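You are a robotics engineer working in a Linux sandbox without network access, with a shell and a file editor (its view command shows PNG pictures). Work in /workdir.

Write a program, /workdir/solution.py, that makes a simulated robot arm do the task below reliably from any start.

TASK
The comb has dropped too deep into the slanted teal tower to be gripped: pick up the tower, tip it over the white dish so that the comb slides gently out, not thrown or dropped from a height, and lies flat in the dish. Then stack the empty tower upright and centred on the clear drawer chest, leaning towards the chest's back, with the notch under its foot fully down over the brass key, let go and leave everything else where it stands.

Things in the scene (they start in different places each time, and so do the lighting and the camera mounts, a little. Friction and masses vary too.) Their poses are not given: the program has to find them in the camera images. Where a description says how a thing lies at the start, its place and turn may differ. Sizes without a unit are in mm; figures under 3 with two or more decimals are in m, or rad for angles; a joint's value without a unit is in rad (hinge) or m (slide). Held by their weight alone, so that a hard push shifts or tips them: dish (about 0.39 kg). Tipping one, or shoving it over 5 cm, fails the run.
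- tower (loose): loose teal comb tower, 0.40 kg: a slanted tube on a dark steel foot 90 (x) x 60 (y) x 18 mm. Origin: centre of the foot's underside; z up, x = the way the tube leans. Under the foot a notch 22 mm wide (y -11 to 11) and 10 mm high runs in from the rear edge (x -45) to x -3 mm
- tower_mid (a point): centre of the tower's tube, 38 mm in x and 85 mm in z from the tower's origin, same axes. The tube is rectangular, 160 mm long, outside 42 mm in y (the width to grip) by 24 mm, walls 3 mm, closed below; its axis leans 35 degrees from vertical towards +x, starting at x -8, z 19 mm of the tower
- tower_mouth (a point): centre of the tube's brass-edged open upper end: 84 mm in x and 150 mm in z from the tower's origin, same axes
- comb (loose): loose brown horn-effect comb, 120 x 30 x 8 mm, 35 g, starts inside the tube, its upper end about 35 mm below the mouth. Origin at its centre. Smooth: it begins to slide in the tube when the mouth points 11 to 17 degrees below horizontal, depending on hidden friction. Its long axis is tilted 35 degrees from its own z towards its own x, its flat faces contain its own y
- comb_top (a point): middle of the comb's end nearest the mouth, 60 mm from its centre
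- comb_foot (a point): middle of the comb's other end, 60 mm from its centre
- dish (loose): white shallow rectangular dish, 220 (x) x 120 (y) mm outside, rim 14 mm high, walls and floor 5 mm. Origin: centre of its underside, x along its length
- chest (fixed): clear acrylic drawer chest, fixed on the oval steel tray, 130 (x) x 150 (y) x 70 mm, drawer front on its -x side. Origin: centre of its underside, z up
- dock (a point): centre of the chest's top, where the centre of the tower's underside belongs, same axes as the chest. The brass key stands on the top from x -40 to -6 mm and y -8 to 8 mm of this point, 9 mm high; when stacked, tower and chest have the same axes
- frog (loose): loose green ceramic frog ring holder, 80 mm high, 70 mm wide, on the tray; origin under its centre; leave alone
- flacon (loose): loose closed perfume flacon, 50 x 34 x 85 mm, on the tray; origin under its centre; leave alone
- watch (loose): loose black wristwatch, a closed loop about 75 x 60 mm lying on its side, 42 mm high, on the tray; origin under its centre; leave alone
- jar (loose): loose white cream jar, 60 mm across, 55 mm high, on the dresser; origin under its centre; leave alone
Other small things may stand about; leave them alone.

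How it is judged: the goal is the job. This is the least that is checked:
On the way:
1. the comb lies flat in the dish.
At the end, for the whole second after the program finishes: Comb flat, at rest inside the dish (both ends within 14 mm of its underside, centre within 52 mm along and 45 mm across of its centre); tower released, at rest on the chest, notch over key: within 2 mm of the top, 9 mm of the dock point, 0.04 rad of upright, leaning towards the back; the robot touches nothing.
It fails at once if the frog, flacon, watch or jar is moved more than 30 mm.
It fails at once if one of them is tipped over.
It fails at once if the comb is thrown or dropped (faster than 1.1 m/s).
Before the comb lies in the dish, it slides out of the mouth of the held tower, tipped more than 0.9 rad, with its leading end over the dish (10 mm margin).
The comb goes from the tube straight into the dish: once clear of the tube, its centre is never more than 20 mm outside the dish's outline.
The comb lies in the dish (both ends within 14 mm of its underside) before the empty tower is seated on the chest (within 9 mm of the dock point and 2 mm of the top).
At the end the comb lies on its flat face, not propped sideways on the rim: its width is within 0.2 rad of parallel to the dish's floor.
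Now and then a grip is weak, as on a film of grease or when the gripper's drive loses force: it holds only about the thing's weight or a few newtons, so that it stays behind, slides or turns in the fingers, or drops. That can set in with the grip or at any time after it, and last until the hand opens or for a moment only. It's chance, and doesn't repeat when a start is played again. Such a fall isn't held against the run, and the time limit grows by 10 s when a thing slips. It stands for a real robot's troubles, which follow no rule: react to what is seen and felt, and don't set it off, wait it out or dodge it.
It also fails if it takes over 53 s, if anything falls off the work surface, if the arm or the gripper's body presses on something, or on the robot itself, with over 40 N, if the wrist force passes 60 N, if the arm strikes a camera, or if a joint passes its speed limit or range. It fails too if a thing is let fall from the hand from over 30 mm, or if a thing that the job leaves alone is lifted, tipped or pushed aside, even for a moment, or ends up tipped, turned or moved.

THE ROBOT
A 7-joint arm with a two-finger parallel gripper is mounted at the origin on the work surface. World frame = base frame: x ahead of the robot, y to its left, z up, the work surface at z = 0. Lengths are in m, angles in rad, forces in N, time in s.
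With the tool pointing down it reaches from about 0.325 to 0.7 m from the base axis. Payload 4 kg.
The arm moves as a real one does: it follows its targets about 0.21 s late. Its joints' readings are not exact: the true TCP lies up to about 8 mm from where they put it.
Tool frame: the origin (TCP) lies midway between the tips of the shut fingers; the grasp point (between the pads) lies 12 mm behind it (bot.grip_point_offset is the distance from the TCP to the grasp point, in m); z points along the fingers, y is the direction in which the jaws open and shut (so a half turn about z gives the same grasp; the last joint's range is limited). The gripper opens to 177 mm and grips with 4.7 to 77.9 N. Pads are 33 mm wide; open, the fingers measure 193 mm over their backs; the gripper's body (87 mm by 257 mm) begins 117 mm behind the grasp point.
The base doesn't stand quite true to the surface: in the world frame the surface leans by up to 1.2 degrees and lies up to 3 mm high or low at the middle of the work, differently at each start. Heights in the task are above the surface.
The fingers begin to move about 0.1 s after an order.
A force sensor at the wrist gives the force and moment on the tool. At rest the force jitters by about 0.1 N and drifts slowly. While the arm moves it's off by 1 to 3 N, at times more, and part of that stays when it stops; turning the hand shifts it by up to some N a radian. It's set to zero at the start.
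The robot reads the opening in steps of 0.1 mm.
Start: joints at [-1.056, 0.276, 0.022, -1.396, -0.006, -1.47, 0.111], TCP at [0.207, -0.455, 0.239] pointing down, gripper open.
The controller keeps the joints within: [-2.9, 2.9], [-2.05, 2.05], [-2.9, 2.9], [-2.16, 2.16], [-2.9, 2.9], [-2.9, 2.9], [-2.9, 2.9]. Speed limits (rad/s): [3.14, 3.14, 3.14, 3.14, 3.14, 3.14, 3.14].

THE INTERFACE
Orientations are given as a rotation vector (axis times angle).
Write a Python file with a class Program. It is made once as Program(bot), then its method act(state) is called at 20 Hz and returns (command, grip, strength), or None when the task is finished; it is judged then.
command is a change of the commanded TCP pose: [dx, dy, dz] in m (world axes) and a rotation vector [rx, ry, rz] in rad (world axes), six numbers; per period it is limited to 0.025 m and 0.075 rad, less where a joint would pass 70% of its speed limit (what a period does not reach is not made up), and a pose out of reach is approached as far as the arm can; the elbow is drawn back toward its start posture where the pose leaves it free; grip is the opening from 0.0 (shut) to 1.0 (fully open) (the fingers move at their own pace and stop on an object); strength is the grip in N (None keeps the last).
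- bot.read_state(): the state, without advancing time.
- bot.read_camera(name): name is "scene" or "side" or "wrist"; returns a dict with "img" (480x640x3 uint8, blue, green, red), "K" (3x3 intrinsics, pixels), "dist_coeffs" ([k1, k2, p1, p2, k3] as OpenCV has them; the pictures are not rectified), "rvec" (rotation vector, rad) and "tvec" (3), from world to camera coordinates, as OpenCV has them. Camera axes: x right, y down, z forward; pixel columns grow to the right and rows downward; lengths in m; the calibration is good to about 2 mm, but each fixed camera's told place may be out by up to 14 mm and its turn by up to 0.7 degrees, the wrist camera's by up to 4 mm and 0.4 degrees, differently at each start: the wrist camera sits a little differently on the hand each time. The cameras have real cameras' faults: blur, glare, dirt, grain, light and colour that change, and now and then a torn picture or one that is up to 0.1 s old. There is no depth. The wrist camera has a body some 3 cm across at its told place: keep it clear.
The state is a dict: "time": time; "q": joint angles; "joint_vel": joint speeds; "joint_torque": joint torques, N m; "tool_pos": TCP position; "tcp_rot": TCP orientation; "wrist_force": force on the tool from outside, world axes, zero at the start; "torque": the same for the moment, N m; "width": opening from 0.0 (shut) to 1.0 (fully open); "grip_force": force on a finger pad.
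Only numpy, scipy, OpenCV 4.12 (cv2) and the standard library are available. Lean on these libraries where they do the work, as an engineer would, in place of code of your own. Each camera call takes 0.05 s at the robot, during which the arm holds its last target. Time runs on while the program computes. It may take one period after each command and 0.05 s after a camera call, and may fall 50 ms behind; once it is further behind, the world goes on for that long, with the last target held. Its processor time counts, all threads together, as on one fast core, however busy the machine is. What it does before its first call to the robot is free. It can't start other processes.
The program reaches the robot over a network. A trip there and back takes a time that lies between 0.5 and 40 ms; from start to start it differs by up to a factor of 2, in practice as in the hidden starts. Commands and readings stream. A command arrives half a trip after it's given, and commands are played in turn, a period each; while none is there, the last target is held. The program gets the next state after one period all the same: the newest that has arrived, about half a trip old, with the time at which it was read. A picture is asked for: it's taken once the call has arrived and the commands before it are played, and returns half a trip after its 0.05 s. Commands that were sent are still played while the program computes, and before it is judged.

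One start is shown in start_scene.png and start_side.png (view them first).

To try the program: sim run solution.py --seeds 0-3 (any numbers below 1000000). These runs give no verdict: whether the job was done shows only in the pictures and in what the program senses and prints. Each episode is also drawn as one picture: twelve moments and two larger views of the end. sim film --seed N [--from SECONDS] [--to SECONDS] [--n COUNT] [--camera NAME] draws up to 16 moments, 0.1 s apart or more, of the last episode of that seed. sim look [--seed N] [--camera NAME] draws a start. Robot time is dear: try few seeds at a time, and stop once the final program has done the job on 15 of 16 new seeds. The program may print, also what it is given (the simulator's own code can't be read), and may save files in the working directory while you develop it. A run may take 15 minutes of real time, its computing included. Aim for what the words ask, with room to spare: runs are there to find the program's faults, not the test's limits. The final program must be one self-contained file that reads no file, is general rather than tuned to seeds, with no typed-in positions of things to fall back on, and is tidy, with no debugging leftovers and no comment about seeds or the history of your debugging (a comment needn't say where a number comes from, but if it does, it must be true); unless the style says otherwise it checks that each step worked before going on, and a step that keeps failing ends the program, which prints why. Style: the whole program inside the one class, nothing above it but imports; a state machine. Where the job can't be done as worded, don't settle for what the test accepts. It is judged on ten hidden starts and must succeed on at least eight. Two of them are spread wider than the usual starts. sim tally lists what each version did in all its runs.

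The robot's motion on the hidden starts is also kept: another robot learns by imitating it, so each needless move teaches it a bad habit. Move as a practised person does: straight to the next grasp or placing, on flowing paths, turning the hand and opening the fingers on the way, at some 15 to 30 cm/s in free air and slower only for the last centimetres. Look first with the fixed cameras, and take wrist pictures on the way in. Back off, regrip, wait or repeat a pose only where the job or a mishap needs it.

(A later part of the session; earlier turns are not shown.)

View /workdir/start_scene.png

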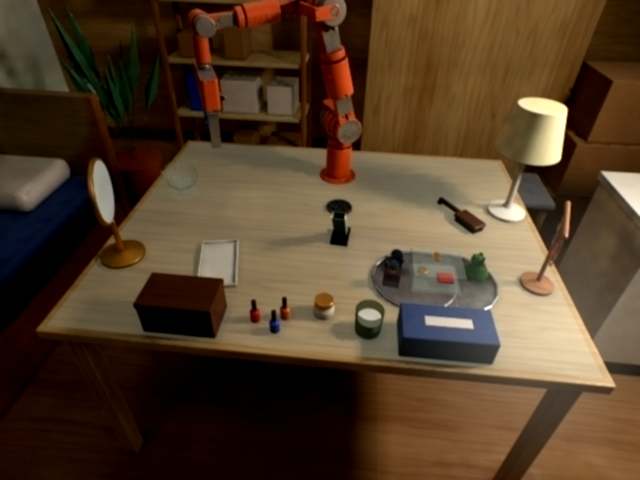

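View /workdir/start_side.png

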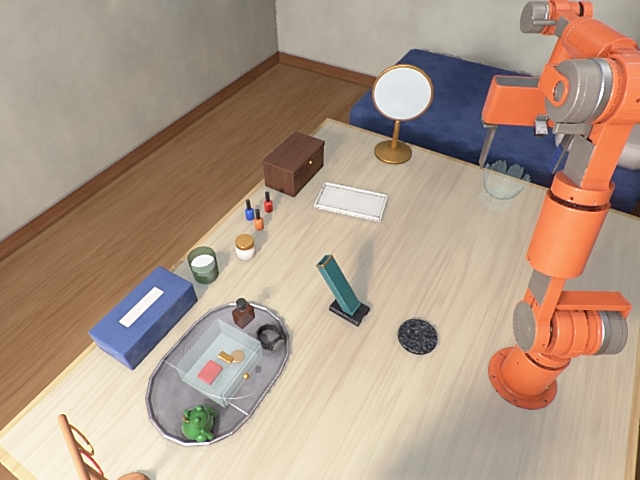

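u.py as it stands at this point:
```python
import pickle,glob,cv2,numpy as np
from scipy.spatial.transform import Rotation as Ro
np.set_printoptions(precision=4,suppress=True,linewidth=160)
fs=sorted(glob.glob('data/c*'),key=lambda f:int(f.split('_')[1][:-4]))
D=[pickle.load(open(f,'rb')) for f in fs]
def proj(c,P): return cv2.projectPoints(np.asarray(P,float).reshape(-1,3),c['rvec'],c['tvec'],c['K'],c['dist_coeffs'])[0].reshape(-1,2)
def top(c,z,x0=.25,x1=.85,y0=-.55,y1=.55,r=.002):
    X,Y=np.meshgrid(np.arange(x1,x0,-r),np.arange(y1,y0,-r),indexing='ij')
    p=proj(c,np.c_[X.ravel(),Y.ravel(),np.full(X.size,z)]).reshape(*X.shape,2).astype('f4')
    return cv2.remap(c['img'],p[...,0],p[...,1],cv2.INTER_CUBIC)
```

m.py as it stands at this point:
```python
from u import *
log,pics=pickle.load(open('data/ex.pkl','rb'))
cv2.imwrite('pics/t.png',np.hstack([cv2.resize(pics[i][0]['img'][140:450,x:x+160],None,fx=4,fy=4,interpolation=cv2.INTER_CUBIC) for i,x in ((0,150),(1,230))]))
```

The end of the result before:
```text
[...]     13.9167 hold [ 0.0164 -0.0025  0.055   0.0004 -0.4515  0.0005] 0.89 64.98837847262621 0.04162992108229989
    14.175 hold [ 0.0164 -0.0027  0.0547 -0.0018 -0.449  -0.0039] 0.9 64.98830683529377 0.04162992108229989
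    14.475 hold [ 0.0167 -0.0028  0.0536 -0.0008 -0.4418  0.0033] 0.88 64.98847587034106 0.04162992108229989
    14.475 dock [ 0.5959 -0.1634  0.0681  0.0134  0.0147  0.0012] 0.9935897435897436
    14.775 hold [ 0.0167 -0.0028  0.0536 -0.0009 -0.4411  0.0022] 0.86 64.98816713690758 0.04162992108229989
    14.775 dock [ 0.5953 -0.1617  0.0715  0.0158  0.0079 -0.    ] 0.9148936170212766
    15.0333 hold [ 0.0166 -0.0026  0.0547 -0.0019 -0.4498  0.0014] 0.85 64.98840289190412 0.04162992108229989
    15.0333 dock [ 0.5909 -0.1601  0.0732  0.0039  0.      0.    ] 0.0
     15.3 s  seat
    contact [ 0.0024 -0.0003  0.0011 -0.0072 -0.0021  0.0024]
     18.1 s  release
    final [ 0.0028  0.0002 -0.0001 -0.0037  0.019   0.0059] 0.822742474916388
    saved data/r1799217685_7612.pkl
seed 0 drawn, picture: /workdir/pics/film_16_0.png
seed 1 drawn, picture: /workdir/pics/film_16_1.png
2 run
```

View /workdir/pics/film_16_0.png

```bash
cd /workdir; cat > sh.py <<'E'
from u import *
import sys
log,shots=pickle.load(open(sys.argv[1],'rb'))
t0,t1=float(sys.argv[2]),float(sys.argv[3]);n=int(sys.argv[4]) if len(sys.argv)>4 else 16
S=[s for s in shots if t0<=s['state']['time']<=t1]
S=[S[i] for i in np.unique(np.linspace(0,len(S)-1,n).round().astype(int))]
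im=[cv2.putText(cv2.resize(s['shot']['img'],(480,360),interpolation=cv2.INTER_AREA),'%.2f'%s['state']['time'],(5,22),0,.7,(255,0,255),2) for s in S]
while len(im)%4: im.append(im[0]*0)
cv2.imwrite('pics/t.png',np.vstack([np.hstack(im[i:i+4]) for i in range(0,len(im),4)]))
E
python3 sh.py data/r1799217685_7612.pkl 5.9 16 20; sim film --seed 1 --from 8.4 --to 12.4 --n 16 --camera side
```

View /workdir/pics/t.png

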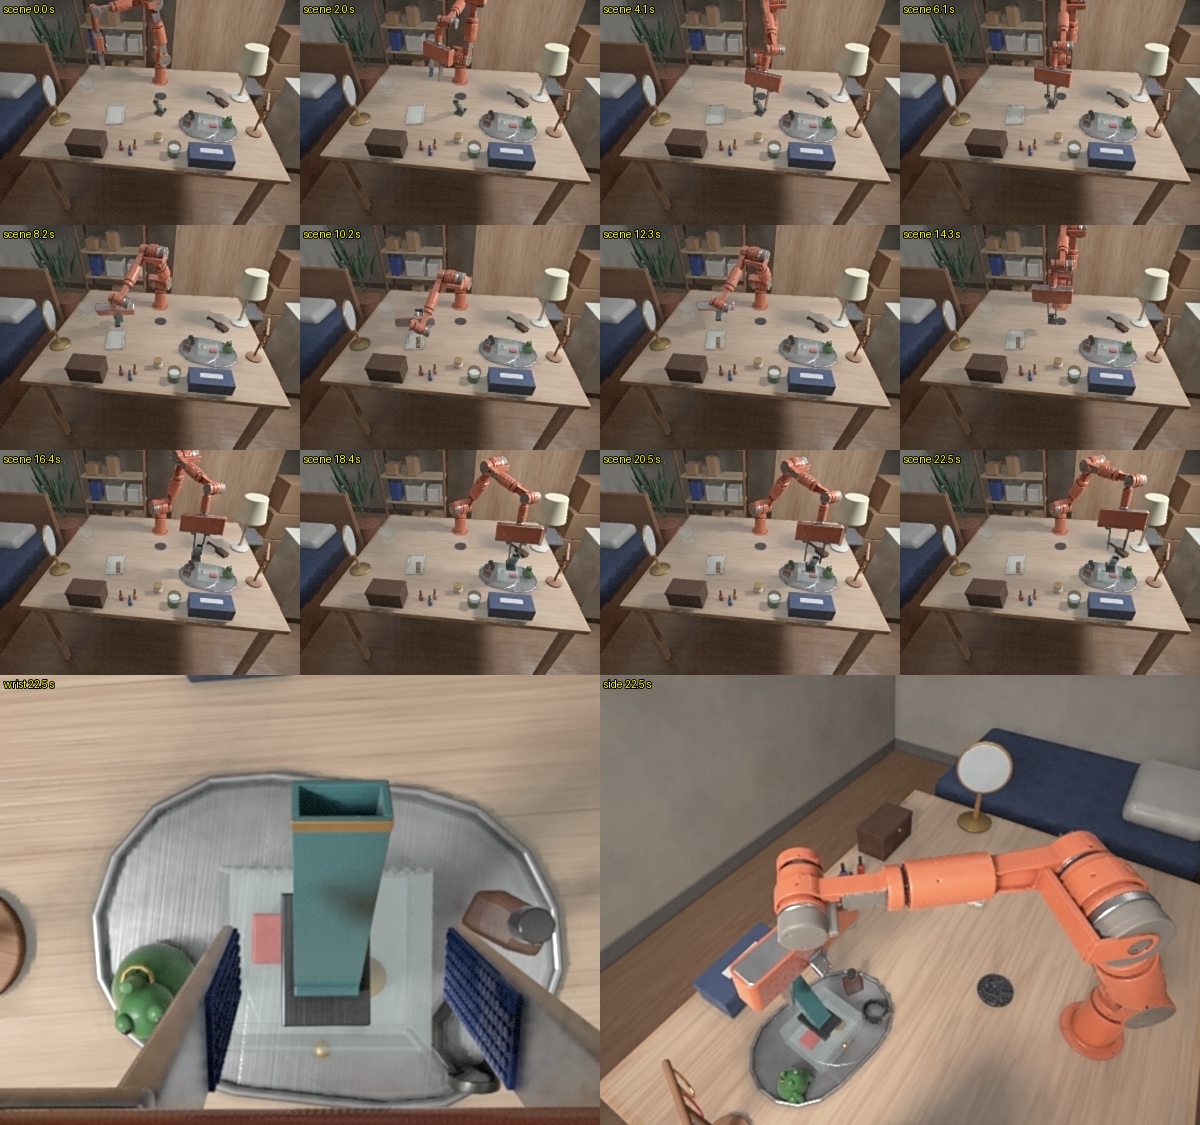

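```text
picture: /workdir/pics/part_0_1.png
```

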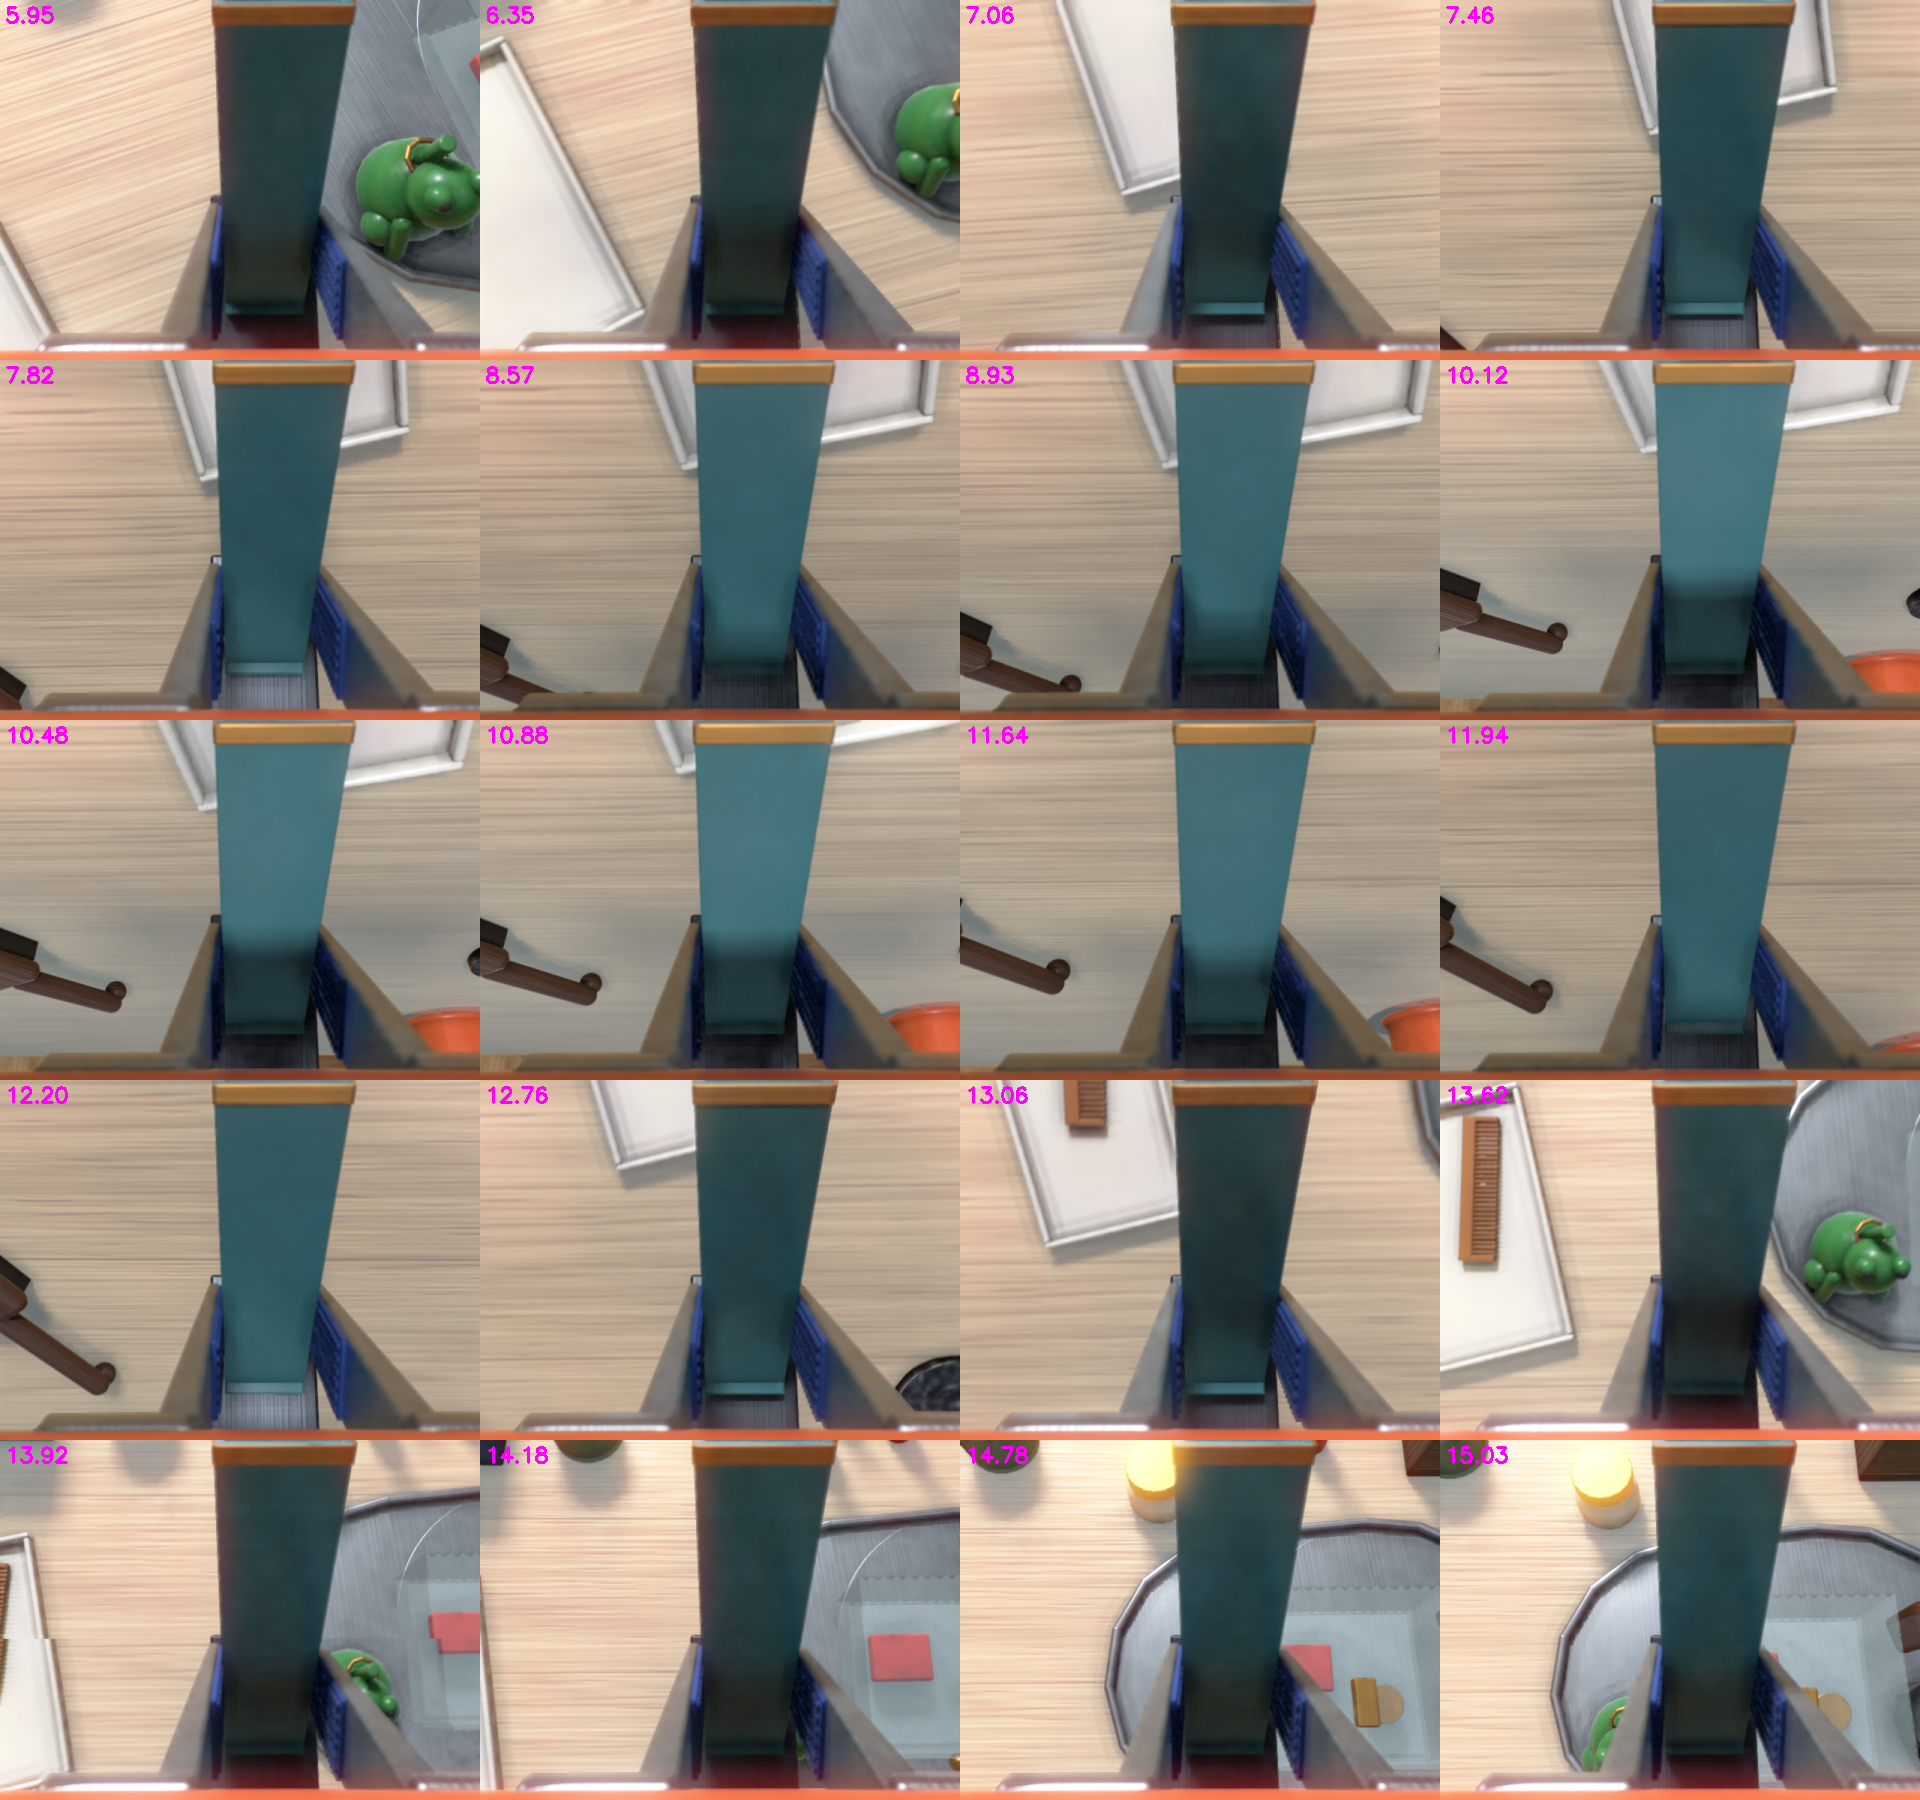

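View /workdir/pics/part_0_1.png

```bash
cd /workdir; cat > pl.py <<'E'
from u import *
import sys
log,shots=pickle.load(open(sys.argv[1],'rb'))
t0,t1=float(sys.argv[2]),float(sys.argv[3]);k=int(sys.argv[4]) if len(sys.argv)>4 else 1
np.set_printoptions(precision=2,formatter={'float':lambda x:'%7.2f'%x})
P=np.array([l[0]['tool_pos'] for l in log]);t=np.array([l[0]['time'] for l in log]);v=np.linalg.norm(np.gradient(P,t,axis=0),axis=1)
for i in range(0,len(log),k):
    s,r,lead,err=log[i]
    if t0<=s['time']<=t1: print('%5.2f'%s['time'],s['tool_pos']*1000,'v%3d'%(v[i]*1000),s['wrist_force'],s['torque'],'%.1f %.1f'%(s['width']*177,s['grip_force']),err[:3]*1000)
E
python3 pl.py data/r1799217685_7612.pkl 0 16.6 4;python3 pl.py data/r1799217685_7612.pkl 16.6 19 1
cat > m.py <<'E'
from u import *
im=[top(D[i][c],0.01,0.05,1.,-.8,.8) for i in (1,9) for c in ('scene','side')]
for m in im:
    for x in np.arange(.1,1,.1): cv2.line(m,(0,int((1-x)/.002)),(800,int((1-x)/.002)),(255,0,255))
    for y in np.arange(-.8,.8,.2): cv2.line(m,(int((.8-y)/.002),0),(int((.8-y)/.002),500),(255,0,255))
cv2.imwrite('pics/z.png',np.vstack([np.hstack(im[:2]),np.hstack(im[2:])]))
E
python3 m.py
```

View /workdir/pics/z.png

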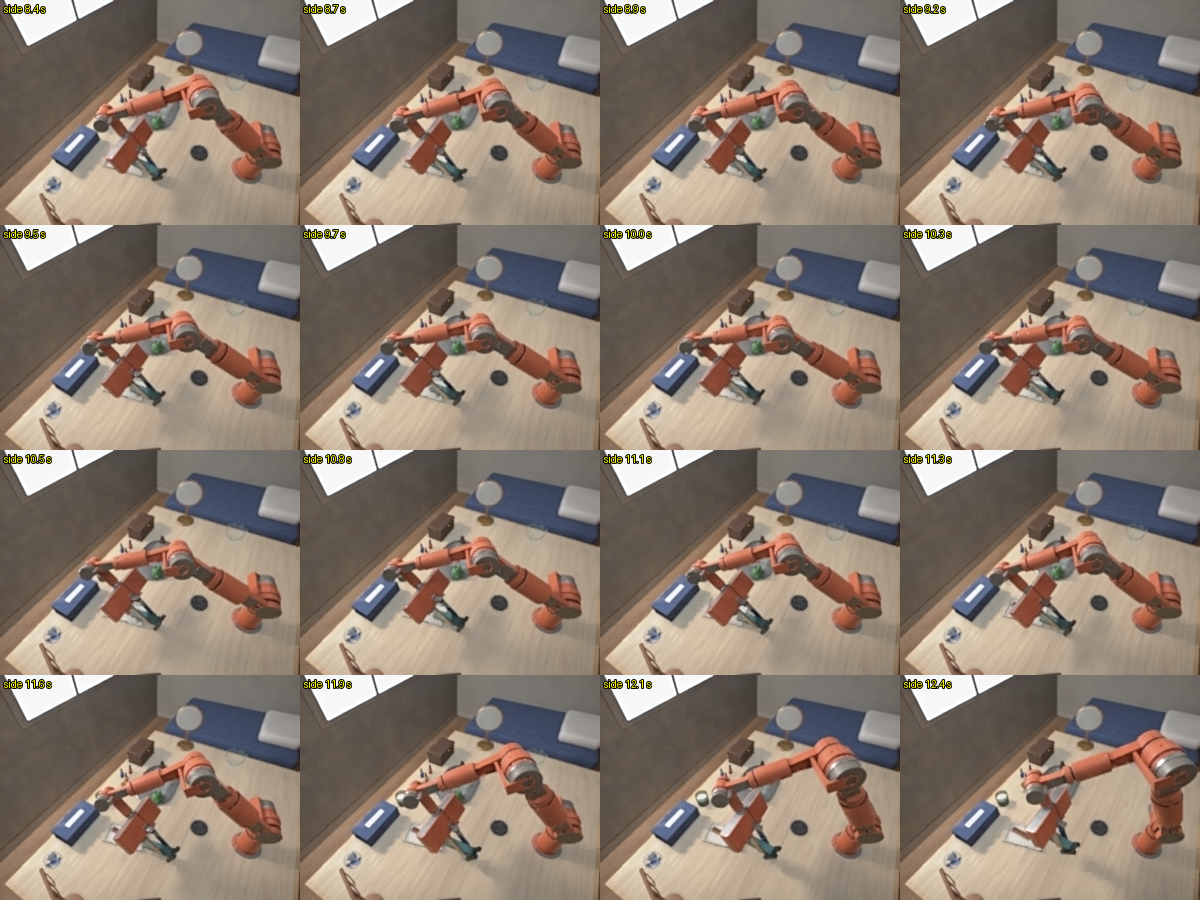

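```text
 0.00 [ 206.93 -453.17  234.89] v  0 [   0.00    0.00    0.00] [   0.00   -0.00    0.00] 177.0 0.0 [   0.00    0.00    0.00]
 0.42 [ 206.87 -453.12  234.77] v  4 [  -0.35    0.38   -0.77] [  -0.00    0.04    0.00] 172.7 0.0 [  -0.02   -0.00   -0.03]
 0.62 [ 211.95 -448.07  235.70] v 91 [  -0.56   -0.15   -0.53] [  -0.06    0.05   -0.00] 135.7 0.0 [   0.08   -0.00    0.12]
 0.82 [ 229.04 -421.79  234.93] v219 [  -0.66   -0.38   -0.73] [  -0.02    0.06   -0.00] 95.9 0.0 [   0.08   -0.00    0.63]
 1.02 [ 257.46 -380.97  231.76] v257 [  -0.23    0.32   -0.30] [   0.07    0.04    0.01] 85.2 0.0 [   0.08   -0.00    1.11]
 1.23 [ 286.23 -339.46  228.11] v254 [  -0.66    0.88   -0.08] [   0.10    0.08    0.01] 85.0 0.0 [   0.08   -0.00    1.48]
 1.43 [ 315.23 -297.58  224.37] v253 [   2.05    1.78   -0.79] [   0.13    0.11    0.00] 85.0 0.0 [   0.08   -0.00    1.74]
 1.62 [ 343.16 -256.63  220.69] v244 [  -0.22    2.03   -0.77] [   0.15    0.14    0.01] 85.0 0.0 [   0.08   -0.00    1.90]
 1.82 [ 372.04 -215.35  217.14] v256 [   0.73    2.27    1.43] [   0.17    0.19    0.01] 85.0 0.0 [   0.08   -0.00    1.99]
 2.02 [ 401.47 -173.53  213.70] v257 [   0.12    1.66   -0.23] [   0.19    0.23    0.02] 85.0 0.0 [   0.08   -0.00    2.03]
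 2.23 [ 430.96 -131.64  211.27] v255 [   1.94    3.00    0.08] [   0.19    0.28    0.03] 85.0 0.0 [   0.08   -0.00    2.16]
 2.42 [ 460.54  -89.93  208.67] v256 [  -0.09    1.61    0.47] [   0.20    0.32    0.02] 85.0 0.0 [   0.08   -0.00    2.65]
 2.62 [ 490.16  -48.10  205.18] v255 [   0.21    3.05    1.70] [   0.19    0.36    0.03] 85.0 0.0 [   0.08   -0.00    3.02]
 2.88 [ 519.71    0.15  198.82] v192 [  -0.51    3.31    0.01] [   0.18    0.46    0.02] 85.0 0.0 [  -0.00   -0.00    3.03]
 3.13 [ 546.77   42.85  192.36] v175 [  -0.74    2.97    1.33] [   0.18    0.43    0.05] 85.0 0.0 [  -0.06   -0.00    3.02]
 3.33 [ 559.11   60.94  181.12] v101 [   0.02    3.38    0.89] [   0.19    0.34    0.07] 85.0 0.0 [  -0.21   -0.00    3.02]
 3.58 [ 561.16   62.99  154.68] v113 [  -0.34    2.84   -0.12] [   0.16    0.45    0.04] 85.0 0.0 [  -0.21   -0.08    3.02]
 3.83 [ 560.45   62.76  124.62] v101 [  -0.35    2.86    0.20] [   0.15    0.46    0.04] 85.0 0.0 [  -0.20   -0.75    3.02]
 4.03 [ 560.48   63.32  102.44] v118 [  -0.22    3.87    0.06] [   0.15    0.45    0.05] 85.0 0.0 [  -0.14   -1.25    3.02]
 4.29 [ 560.22   63.90   77.61] v 71 [   0.11    3.20    0.94] [   0.17    0.45    0.04] 85.0 0.0 [  -0.17   -1.58    3.02]
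 4.49 [ 560.27   64.13   62.75] v 73 [   0.10    3.28    0.88] [   0.16    0.45    0.04] 85.0 0.0 [  -0.18   -1.75    3.02]
 4.69 [ 560.11   64.20   50.21] v 45 [   0.31    2.45   -0.02] [   0.16    0.45    0.04] 85.0 0.0 [  -0.24   -1.87    3.02]
 4.89 [ 560.03   64.07   44.82] v 14 [   0.11    2.79    0.66] [   0.16    0.44    0.04] 85.0 0.0 [  -0.34   -1.96    3.02]
 5.09 [ 558.45   63.36   42.64] v  2 [  -0.31    2.84    0.65] [   0.15    0.47    0.03] 53.7 0.0 [  -0.82   -2.26    3.01]
 5.34 [ 559.47   63.72   42.78] v  4 [  -0.42    2.65   -1.83] [   0.18    0.74    0.00] 41.6 65.0 [  -1.12   -2.52    2.93]
 5.54 [ 560.27   65.51   44.17] v 19 [   0.71    3.17   -3.60] [   0.36    0.82    0.06] 41.6 65.0 [  -1.26   -2.42    2.93]
 5.80 [ 559.95   63.84   58.14] v 75 [   0.26    3.01   -4.53] [   0.35    0.86    0.05] 41.6 65.0 [  -1.24   -2.28    2.93]
 6.05 [ 552.71   72.50   77.01] v121 [   0.53    2.01   -2.56] [   0.26    0.78    0.03] 41.6 65.0 [  -1.24   -2.28    2.93]
 6.25 [ 537.82   96.39   83.50] v193 [   0.36    2.57   -3.07] [   0.05    0.68   -0.01] 41.6 65.0 [  -1.24   -2.28    2.93]
 6.50 [ 510.90  146.49   89.83] v206 [   0.33    4.04   -4.46] [   0.40    0.55    0.11] 41.6 65.0 [  -1.24   -2.28    3.11]
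 6.70 [ 489.34  181.55   92.21] v226 [  -0.82    0.61   -3.62] [   0.03    0.31    0.05] 41.6 65.0 [  -1.24   -2.28    3.66]
 6.96 [ 461.16  229.78   94.64] v188 [  -0.29    3.41   -4.33] [  -0.05    0.09    0.05] 41.6 65.0 [  -1.17   -2.28    4.09]
 7.21 [ 441.15  264.13   92.90] v 98 [   1.21    3.99   -5.28] [   0.13   -0.28    0.05] 41.6 65.0 [  -1.06   -2.28    4.26]
 7.41 [ 431.94  272.57   87.35] v 52 [   0.88    3.14   -4.84] [   0.06   -0.39    0.05] 41.6 65.0 [  -0.67   -2.28    4.37]
 7.67 [ 426.60  271.37   77.68] v 38 [   1.44    2.74   -5.59] [   0.07   -0.70    0.05] 41.6 65.0 [   0.11   -2.33    4.37]
 7.92 [ 423.30  270.46   69.14] v 31 [   1.42    3.34   -6.39] [   0.10   -1.01    0.02] 41.6 65.0 [   1.46   -3.03    4.37]
 8.12 [ 421.57  270.57   64.13] v 32 [   1.99    3.62   -6.30] [   0.05   -1.14    0.06] 41.6 65.0 [   2.64   -3.66    4.37]
 8.37 [ 419.38  271.18   58.53] v 17 [   1.93    3.18   -6.40] [   0.03   -1.37    0.07] 41.6 65.0 [   3.38   -3.90    4.37]
 8.57 [ 415.36  273.20   57.13] v 18 [   1.89    3.44   -7.51] [   0.07   -1.42    0.04] 41.6 65.0 [   3.21   -3.81    4.37]
 8.82 [ 414.08  274.04   56.95] v  2 [   1.80    3.16   -7.30] [   0.07   -1.50    0.03] 41.6 65.0 [   2.24   -3.24    4.23]
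 9.07 [ 415.28  273.36   57.59] v  9 [   1.92    3.05   -7.94] [   0.05   -1.60    0.05] 41.6 65.0 [   1.57   -2.90    4.11]
 9.28 [ 416.41  273.23   60.24] v 18 [   1.65    3.89   -8.07] [   0.08   -1.63    0.04] 41.6 65.0 [   1.07   -2.66    4.10]
 9.53 [ 418.04  272.91   64.87] v 20 [   1.52    3.66   -8.01] [   0.07   -1.70    0.05] 41.6 65.0 [   0.74   -2.49    4.10]
 9.72 [ 419.23  272.82   68.75] v 18 [   2.03    3.31   -8.05] [   0.07   -1.74    0.04] 41.6 65.0 [   0.48   -2.35    4.10]
 9.93 [ 420.11  272.54   71.37] v  8 [   1.56    3.50   -8.35] [   0.07   -1.76    0.04] 41.6 65.0 [   0.26   -2.29    4.07]
10.12 [ 420.60  272.32   72.40] v  3 [   1.96    3.39   -7.78] [   0.06   -1.76    0.04] 41.6 65.0 [   0.07   -2.27    3.99]
10.38 [ 420.39  272.76   72.82] v 16 [   3.05    4.05   -7.64] [   0.15   -1.85   -0.07] 41.6 65.0 [  -0.02   -2.20    3.98]
10.63 [ 410.89  271.75   71.58] v 47 [   2.36    3.36   -8.21] [   0.08   -1.77    0.03] 41.6 65.0 [  -0.17   -2.40    3.50]
10.83 [ 397.94  272.36   73.05] v 79 [   1.50    4.39   -7.56] [   0.07   -1.76    0.04] 41.6 65.0 [  -0.17   -2.43    3.37]
11.09 [ 378.40  272.82   74.00] v 68 [   1.58    3.01   -7.68] [   0.07   -1.77    0.04] 41.6 65.0 [  -0.17   -2.34    3.38]
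11.34 [ 358.71  272.84   74.70] v 71 [   1.31    4.36   -7.52] [   0.06   -1.69    0.05] 41.6 65.0 [  -0.17   -2.28    3.40]
11.54 [ 346.80  272.57   76.15] v 50 [   1.19    3.31   -8.25] [   0.08   -1.75    0.03] 41.6 65.0 [  -0.17   -2.26    3.40]
11.79 [ 343.06  273.23   88.65] v 53 [   2.35    3.93   -7.03] [   0.08   -1.53    0.02] 41.6 65.0 [  -0.17   -2.28    3.40]
12.05 [ 348.66  273.66  106.68] v 76 [   2.82    2.55   -5.39] [  -0.04   -1.19    0.11] 41.6 65.0 [  -0.19   -2.00    3.40]
12.30 [ 357.59  271.30  122.23] v102 [   2.15    3.23   -4.62] [   0.02   -0.87    0.06] 41.6 65.0 [  -0.61   -1.31    3.40]
12.50 [ 376.30  253.30  130.05] v189 [   0.26    4.31   -3.81] [   0.13   -0.61    0.03] 41.6 65.0 [  -0.71   -1.13    3.40]
12.76 [ 409.43  217.70  136.68] v202 [   0.11    3.68   -3.46] [   0.13   -0.33    0.04] 41.6 65.0 [  -0.84   -0.77    3.40]
13.01 [ 443.98  179.07  142.30] v203 [   0.94    2.46   -3.54] [   0.03   -0.11    0.06] 41.6 65.0 [  -0.84   -0.77    3.40]
13.26 [ 478.63  136.76  148.18] v205 [   1.20    3.60   -5.00] [  -0.07    0.22    0.05] 41.6 65.0 [  -0.84   -0.77    3.40]
13.52 [ 516.06   95.75  154.58] v206 [   0.44    3.00   -4.21] [  -0.01    0.44    0.05] 41.6 65.0 [  -0.84   -0.77    3.38]
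13.77 [ 548.94   59.32  160.25] v191 [   1.02    2.89   -3.58] [  -0.03    0.69    0.05] 41.6 65.0 [  -0.90   -0.76    3.18]
14.03 [ 572.02   22.35  164.94] v148 [  -0.36    3.11   -3.90] [  -0.00    0.81    0.06] 41.6 65.0 [  -1.03   -0.76    2.80]
14.28 [ 576.51   -5.84  165.42] v102 [  -0.71    3.52   -2.79] [   0.02    0.91    0.07] 41.6 65.0 [  -1.65   -0.76    2.40]
14.47 [ 576.81  -26.13  166.08] v115 [  -1.10    4.93   -3.35] [   0.06    0.91    0.07] 41.6 65.0 [  -3.06   -0.61    1.72]
14.72 [ 582.16  -55.49  167.40] v106 [  -0.60    3.49   -3.06] [   0.01    0.91    0.06] 41.6 65.0 [  -3.54   -0.59    1.75]
14.98 [ 589.68  -85.24  165.16] v102 [  -0.76    2.07   -2.74] [  -0.11    0.99   -0.01] 41.6 65.0 [  -3.63   -0.59    1.81]
15.23 [ 599.49 -107.29  162.06] v102 [  -0.76    3.89   -3.93] [   0.02    0.93    0.06] 41.6 65.0 [  -3.71   -0.59    1.89]
15.43 [ 607.78 -128.52  159.72] v121 [  -0.67    3.14   -2.53] [   0.01    0.91    0.05] 41.6 65.0 [  -3.71   -0.47    1.97]
15.63 [ 616.01 -151.78  156.13] v119 [  -0.04    3.12   -3.07] [  -0.01    0.79    0.05] 41.6 65.0 [  -3.71   -0.47    1.97]
15.83 [ 619.84 -162.62  146.47] v 54 [  -0.62    3.26   -3.94] [   0.02    0.98    0.05] 41.6 65.0 [  -3.69   -0.47    1.97]
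16.03 [ 622.92 -165.13  139.06] v 43 [  -0.95    3.26   -3.54] [   0.02    0.94    0.05] 41.6 65.0 [  -2.47   -0.54    2.37]
16.23 [ 621.47 -165.38  134.51] v 12 [  -0.48    3.71   -3.30] [   0.01    0.92    0.06] 41.6 65.0 [  -1.74   -0.93    2.77]
16.43 [ 620.40 -165.20  133.02] v  7 [  -0.31    3.43   -3.17] [   0.02    0.92    0.05] 41.6 65.0 [  -1.29   -1.26    3.03]
16.63 [ 619.71 -164.81  132.03] v  5 [  -0.37    3.74   -3.24] [   0.01    0.91    0.06] 41.6 65.0 [  -1.05   -1.49    3.07]
16.68 [ 619.59 -164.71  131.82] v  5 [  -0.47    3.58   -2.96] [   0.01    0.91    0.05] 41.6 65.0 [  -1.01   -1.53    3.07]
16.73 [ 619.49 -164.62  131.61] v  4 [  -0.48    3.63   -3.01] [   0.01    0.91    0.06] 41.6 65.0 [  -0.97   -1.56    3.05]
16.78 [ 619.42 -164.55  131.40] v  4 [  -0.51    3.45   -3.23] [   0.01    0.91    0.05] 41.6 65.0 [  -0.93   -1.59    3.03]
16.83 [ 619.36 -164.50  131.17] v  5 [  -0.46    3.58   -3.42] [   0.01    0.91    0.06] 41.6 65.0 [  -0.90   -1.62    3.01]
16.88 [ 619.31 -164.47  130.90] v  5 [  -0.34    3.49   -3.22] [   0.01    0.92    0.05] 41.6 65.0 [  -0.86   -1.65    3.00]
16.93 [ 619.28 -164.43  130.60] v  6 [  -0.32    3.59   -3.13] [   0.01    0.91    0.06] 41.6 65.0 [  -0.83   -1.68    3.00]
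16.98 [ 619.25 -164.42  130.29] v  6 [  -0.66    3.36   -2.97] [   0.01    0.91    0.05] 41.6 65.0 [  -0.80   -1.71    3.00]
17.03 [ 619.24 -164.45  129.96] v  6 [  -0.25    3.37   -3.08] [   0.01    0.91    0.06] 41.6 65.0 [  -0.77   -1.74    3.00]
17.08 [ 619.23 -164.46  129.62] v  6 [  -0.41    3.37   -3.31] [   0.01    0.91    0.06] 41.6 65.0 [  -0.74   -1.77    3.01]
17.13 [ 619.24 -164.48  129.28] v  7 [  -0.58    3.78   -3.11] [   0.01    0.91    0.06] 41.6 65.0 [  -0.71   -1.80    3.05]
17.18 [ 619.28 -164.53  128.85] v 11 [  -0.39    3.97   -3.04] [   0.00    0.89    0.06] 41.6 65.0 [  -0.68   -1.84    3.12]
17.23 [ 619.26 -164.54  128.10] v 17 [  -0.23    3.65   -3.29] [   0.00    0.90    0.06] 41.6 65.0 [  -0.64   -1.88    3.17]
17.28 [ 619.13 -164.53  127.15] v 19 [  -0.14    3.33   -3.19] [   0.01    0.91    0.05] 41.6 65.0 [  -0.62   -1.92    3.21]
17.33 [ 619.02 -164.52  126.17] v 19 [  -0.41    3.30   -3.94] [   0.02    0.92    0.06] 41.6 65.0 [  -0.61   -1.95    3.21]
17.38 [ 618.94 -164.52  125.20] v 19 [  -0.29    3.45   -3.95] [   0.01    0.92    0.06] 41.6 65.0 [  -0.60   -1.99    3.21]
17.43 [ 618.88 -164.53  124.25] v 18 [  -0.39    3.46   -3.35] [   0.01    0.91    0.06] 41.6 65.0 [  -0.59   -2.02    3.21]
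17.48 [ 618.81 -164.56  123.33] v 17 [  -0.01    3.64   -3.40] [   0.01    0.91    0.05] 41.6 65.0 [  -0.59   -2.06    3.21]
17.53 [ 618.78 -164.52  122.46] v 17 [  -0.09    3.69   -3.39] [   0.00    0.91    0.05] 41.6 65.0 [  -0.59   -2.10    3.21]
17.58 [ 618.77 -164.40  121.59] v 17 [  -0.19    3.74   -3.37] [   0.01    0.91    0.05] 41.6 65.0 [  -0.58   -2.12    3.21]
17.63 [ 618.76 -164.32  120.76] v 16 [  -0.49    3.62   -3.41] [   0.01    0.91    0.05] 41.6 65.0 [  -0.58   -2.14    3.21]
17.68 [ 618.75 -164.25  119.94] v 16 [  -0.60    3.63   -3.42] [   0.01    0.91    0.06] 41.6 65.0 [  -0.57   -2.15    3.21]
17.73 [ 618.74 -164.19  119.14] v 16 [  -0.15    4.00   -3.30] [   0.01    0.92    0.06] 41.6 65.0 [  -0.57   -2.16    3.21]
17.78 [ 618.73 -164.14  118.34] v 15 [  -0.21    4.04   -3.20] [   0.00    0.91    0.06] 41.6 65.0 [  -0.56   -2.17    3.21]
17.83 [ 618.71 -164.10  117.55] v 11 [  -0.25    4.04   -3.04] [   0.01    0.91    0.06] 41.6 65.0 [  -0.56   -2.17    3.21]
17.88 [ 618.96 -164.24  117.19] v  9 [  -0.60    3.77    0.54] [   0.06    0.93    0.08] 41.6 65.0 [  -0.53   -2.19    3.21]
17.93 [ 619.48 -164.48  117.11] v 10 [  -1.44    4.10    3.04] [   0.24    0.88    0.09] 41.6 65.0 [  -0.45   -2.23    3.27]
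17.98 [ 619.94 -164.47  117.08] v  7 [  -2.17    4.12    5.69] [   0.36    0.84    0.11] 41.6 65.0 [  -0.34   -2.27    3.39]
18.03 [ 620.24 -164.51  117.09] v  3 [  -2.06    4.23    6.83] [   0.40    0.82    0.13] 41.6 65.0 [  -0.22   -2.31    3.59]
18.08 [ 620.25 -164.52  117.10] v  0 [  -1.89    4.10    6.73] [   0.39    0.78    0.12] 41.6 65.0 [  -0.10   -2.35    3.86]
18.13 [ 620.24 -164.56  117.09] v  0 [  -2.05    3.80    6.64] [   0.29    0.82    0.10] 41.6 65.0 [   0.01   -2.38    4.18]
18.18 [ 620.23 -164.61  117.10] v  7 [  -2.03    3.17    6.65] [   0.14    0.84    0.08] 41.6 65.0 [   0.04   -2.39    4.18]
18.23 [ 619.90 -164.42  116.48] v  1 [  -1.45    3.81   -0.34] [   0.06    0.64    0.07] 46.0 0.0 [   0.04   -2.37    4.08]
18.28 [ 620.33 -164.54  117.05] v  0 [   0.77    3.26    2.09] [  -0.04    0.34    0.04] 54.0 0.0 [   0.09   -2.37    4.07]
18.33 [ 619.98 -164.39  116.53] v  1 [  -0.77    3.54   -0.40] [   0.02    0.58    0.06] 63.2 0.0 [   0.11   -2.37    4.03]
18.38 [ 620.29 -164.45  116.98] v  3 [  -0.19    3.53    1.75] [  -0.01    0.43    0.05] 73.0 0.0 [   0.17   -2.37    4.03]
18.43 [ 619.74 -164.20  116.43] v  7 [  -0.78    3.55   -0.19] [   0.02    0.56    0.06] 80.6 0.0 [   0.17   -2.34    4.02]
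18.48 [ 619.68 -164.14  116.59] v  4 [  -0.31    3.39    1.21] [  -0.00    0.44    0.05] 83.5 0.0 [   0.17   -2.32    4.02]
18.53 [ 619.32 -164.14  116.27] v  5 [  -0.73    3.52    0.55] [   0.01    0.53    0.06] 84.5 0.0 [   0.16   -2.29    3.95]
18.58 [ 619.23 -164.19  116.34] v  4 [  -0.14    3.46    0.79] [   0.00    0.46    0.06] 84.9 0.0 [   0.13   -2.27    3.91]
18.63 [ 618.88 -164.16  116.10] v  9 [  -0.15    3.50    0.32] [   0.00    0.50    0.05] 85.0 0.0 [   0.08   -2.25    3.86]
18.68 [ 618.38 -164.10  115.95] v 17 [   0.21    3.21    0.96] [  -0.00    0.46    0.05] 85.0 0.0 [  -0.01   -2.23    3.85]
18.73 [ 617.27 -163.85  115.50] v 21 [  -0.24    2.79   -0.04] [  -0.00    0.50    0.05] 85.0 0.0 [  -0.21   -2.18    3.82]
18.78 [ 616.30 -163.58  116.39] v 44 [  -1.30    4.10   -0.48] [   0.02    0.58    0.07] 85.0 0.0 [  -0.47   -2.11    3.82]
18.83 [ 616.61 -163.65  119.89] v 88 [  -0.53    3.62    0.17] [   0.01    0.52    0.06] 85.0 0.0 [  -0.68   -2.05    3.82]
18.88 [ 617.32 -163.83  125.20] v120 [  -0.35    3.13    0.63] [   0.00    0.51    0.05] 85.0 0.0 [  -0.81   -2.01    3.82]
18.93 [ 618.03 -163.98  131.84] v144 [   0.05    2.86    0.28] [   0.00    0.50    0.05] 85.0 0.0 [  -0.86   -1.99    3.82]
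18.98 [ 618.70 -164.13  139.53] v160 [  -0.79    4.13    0.32] [   0.00    0.49    0.05] 85.0 0.0 [  -0.86   -1.99    3.82]
```

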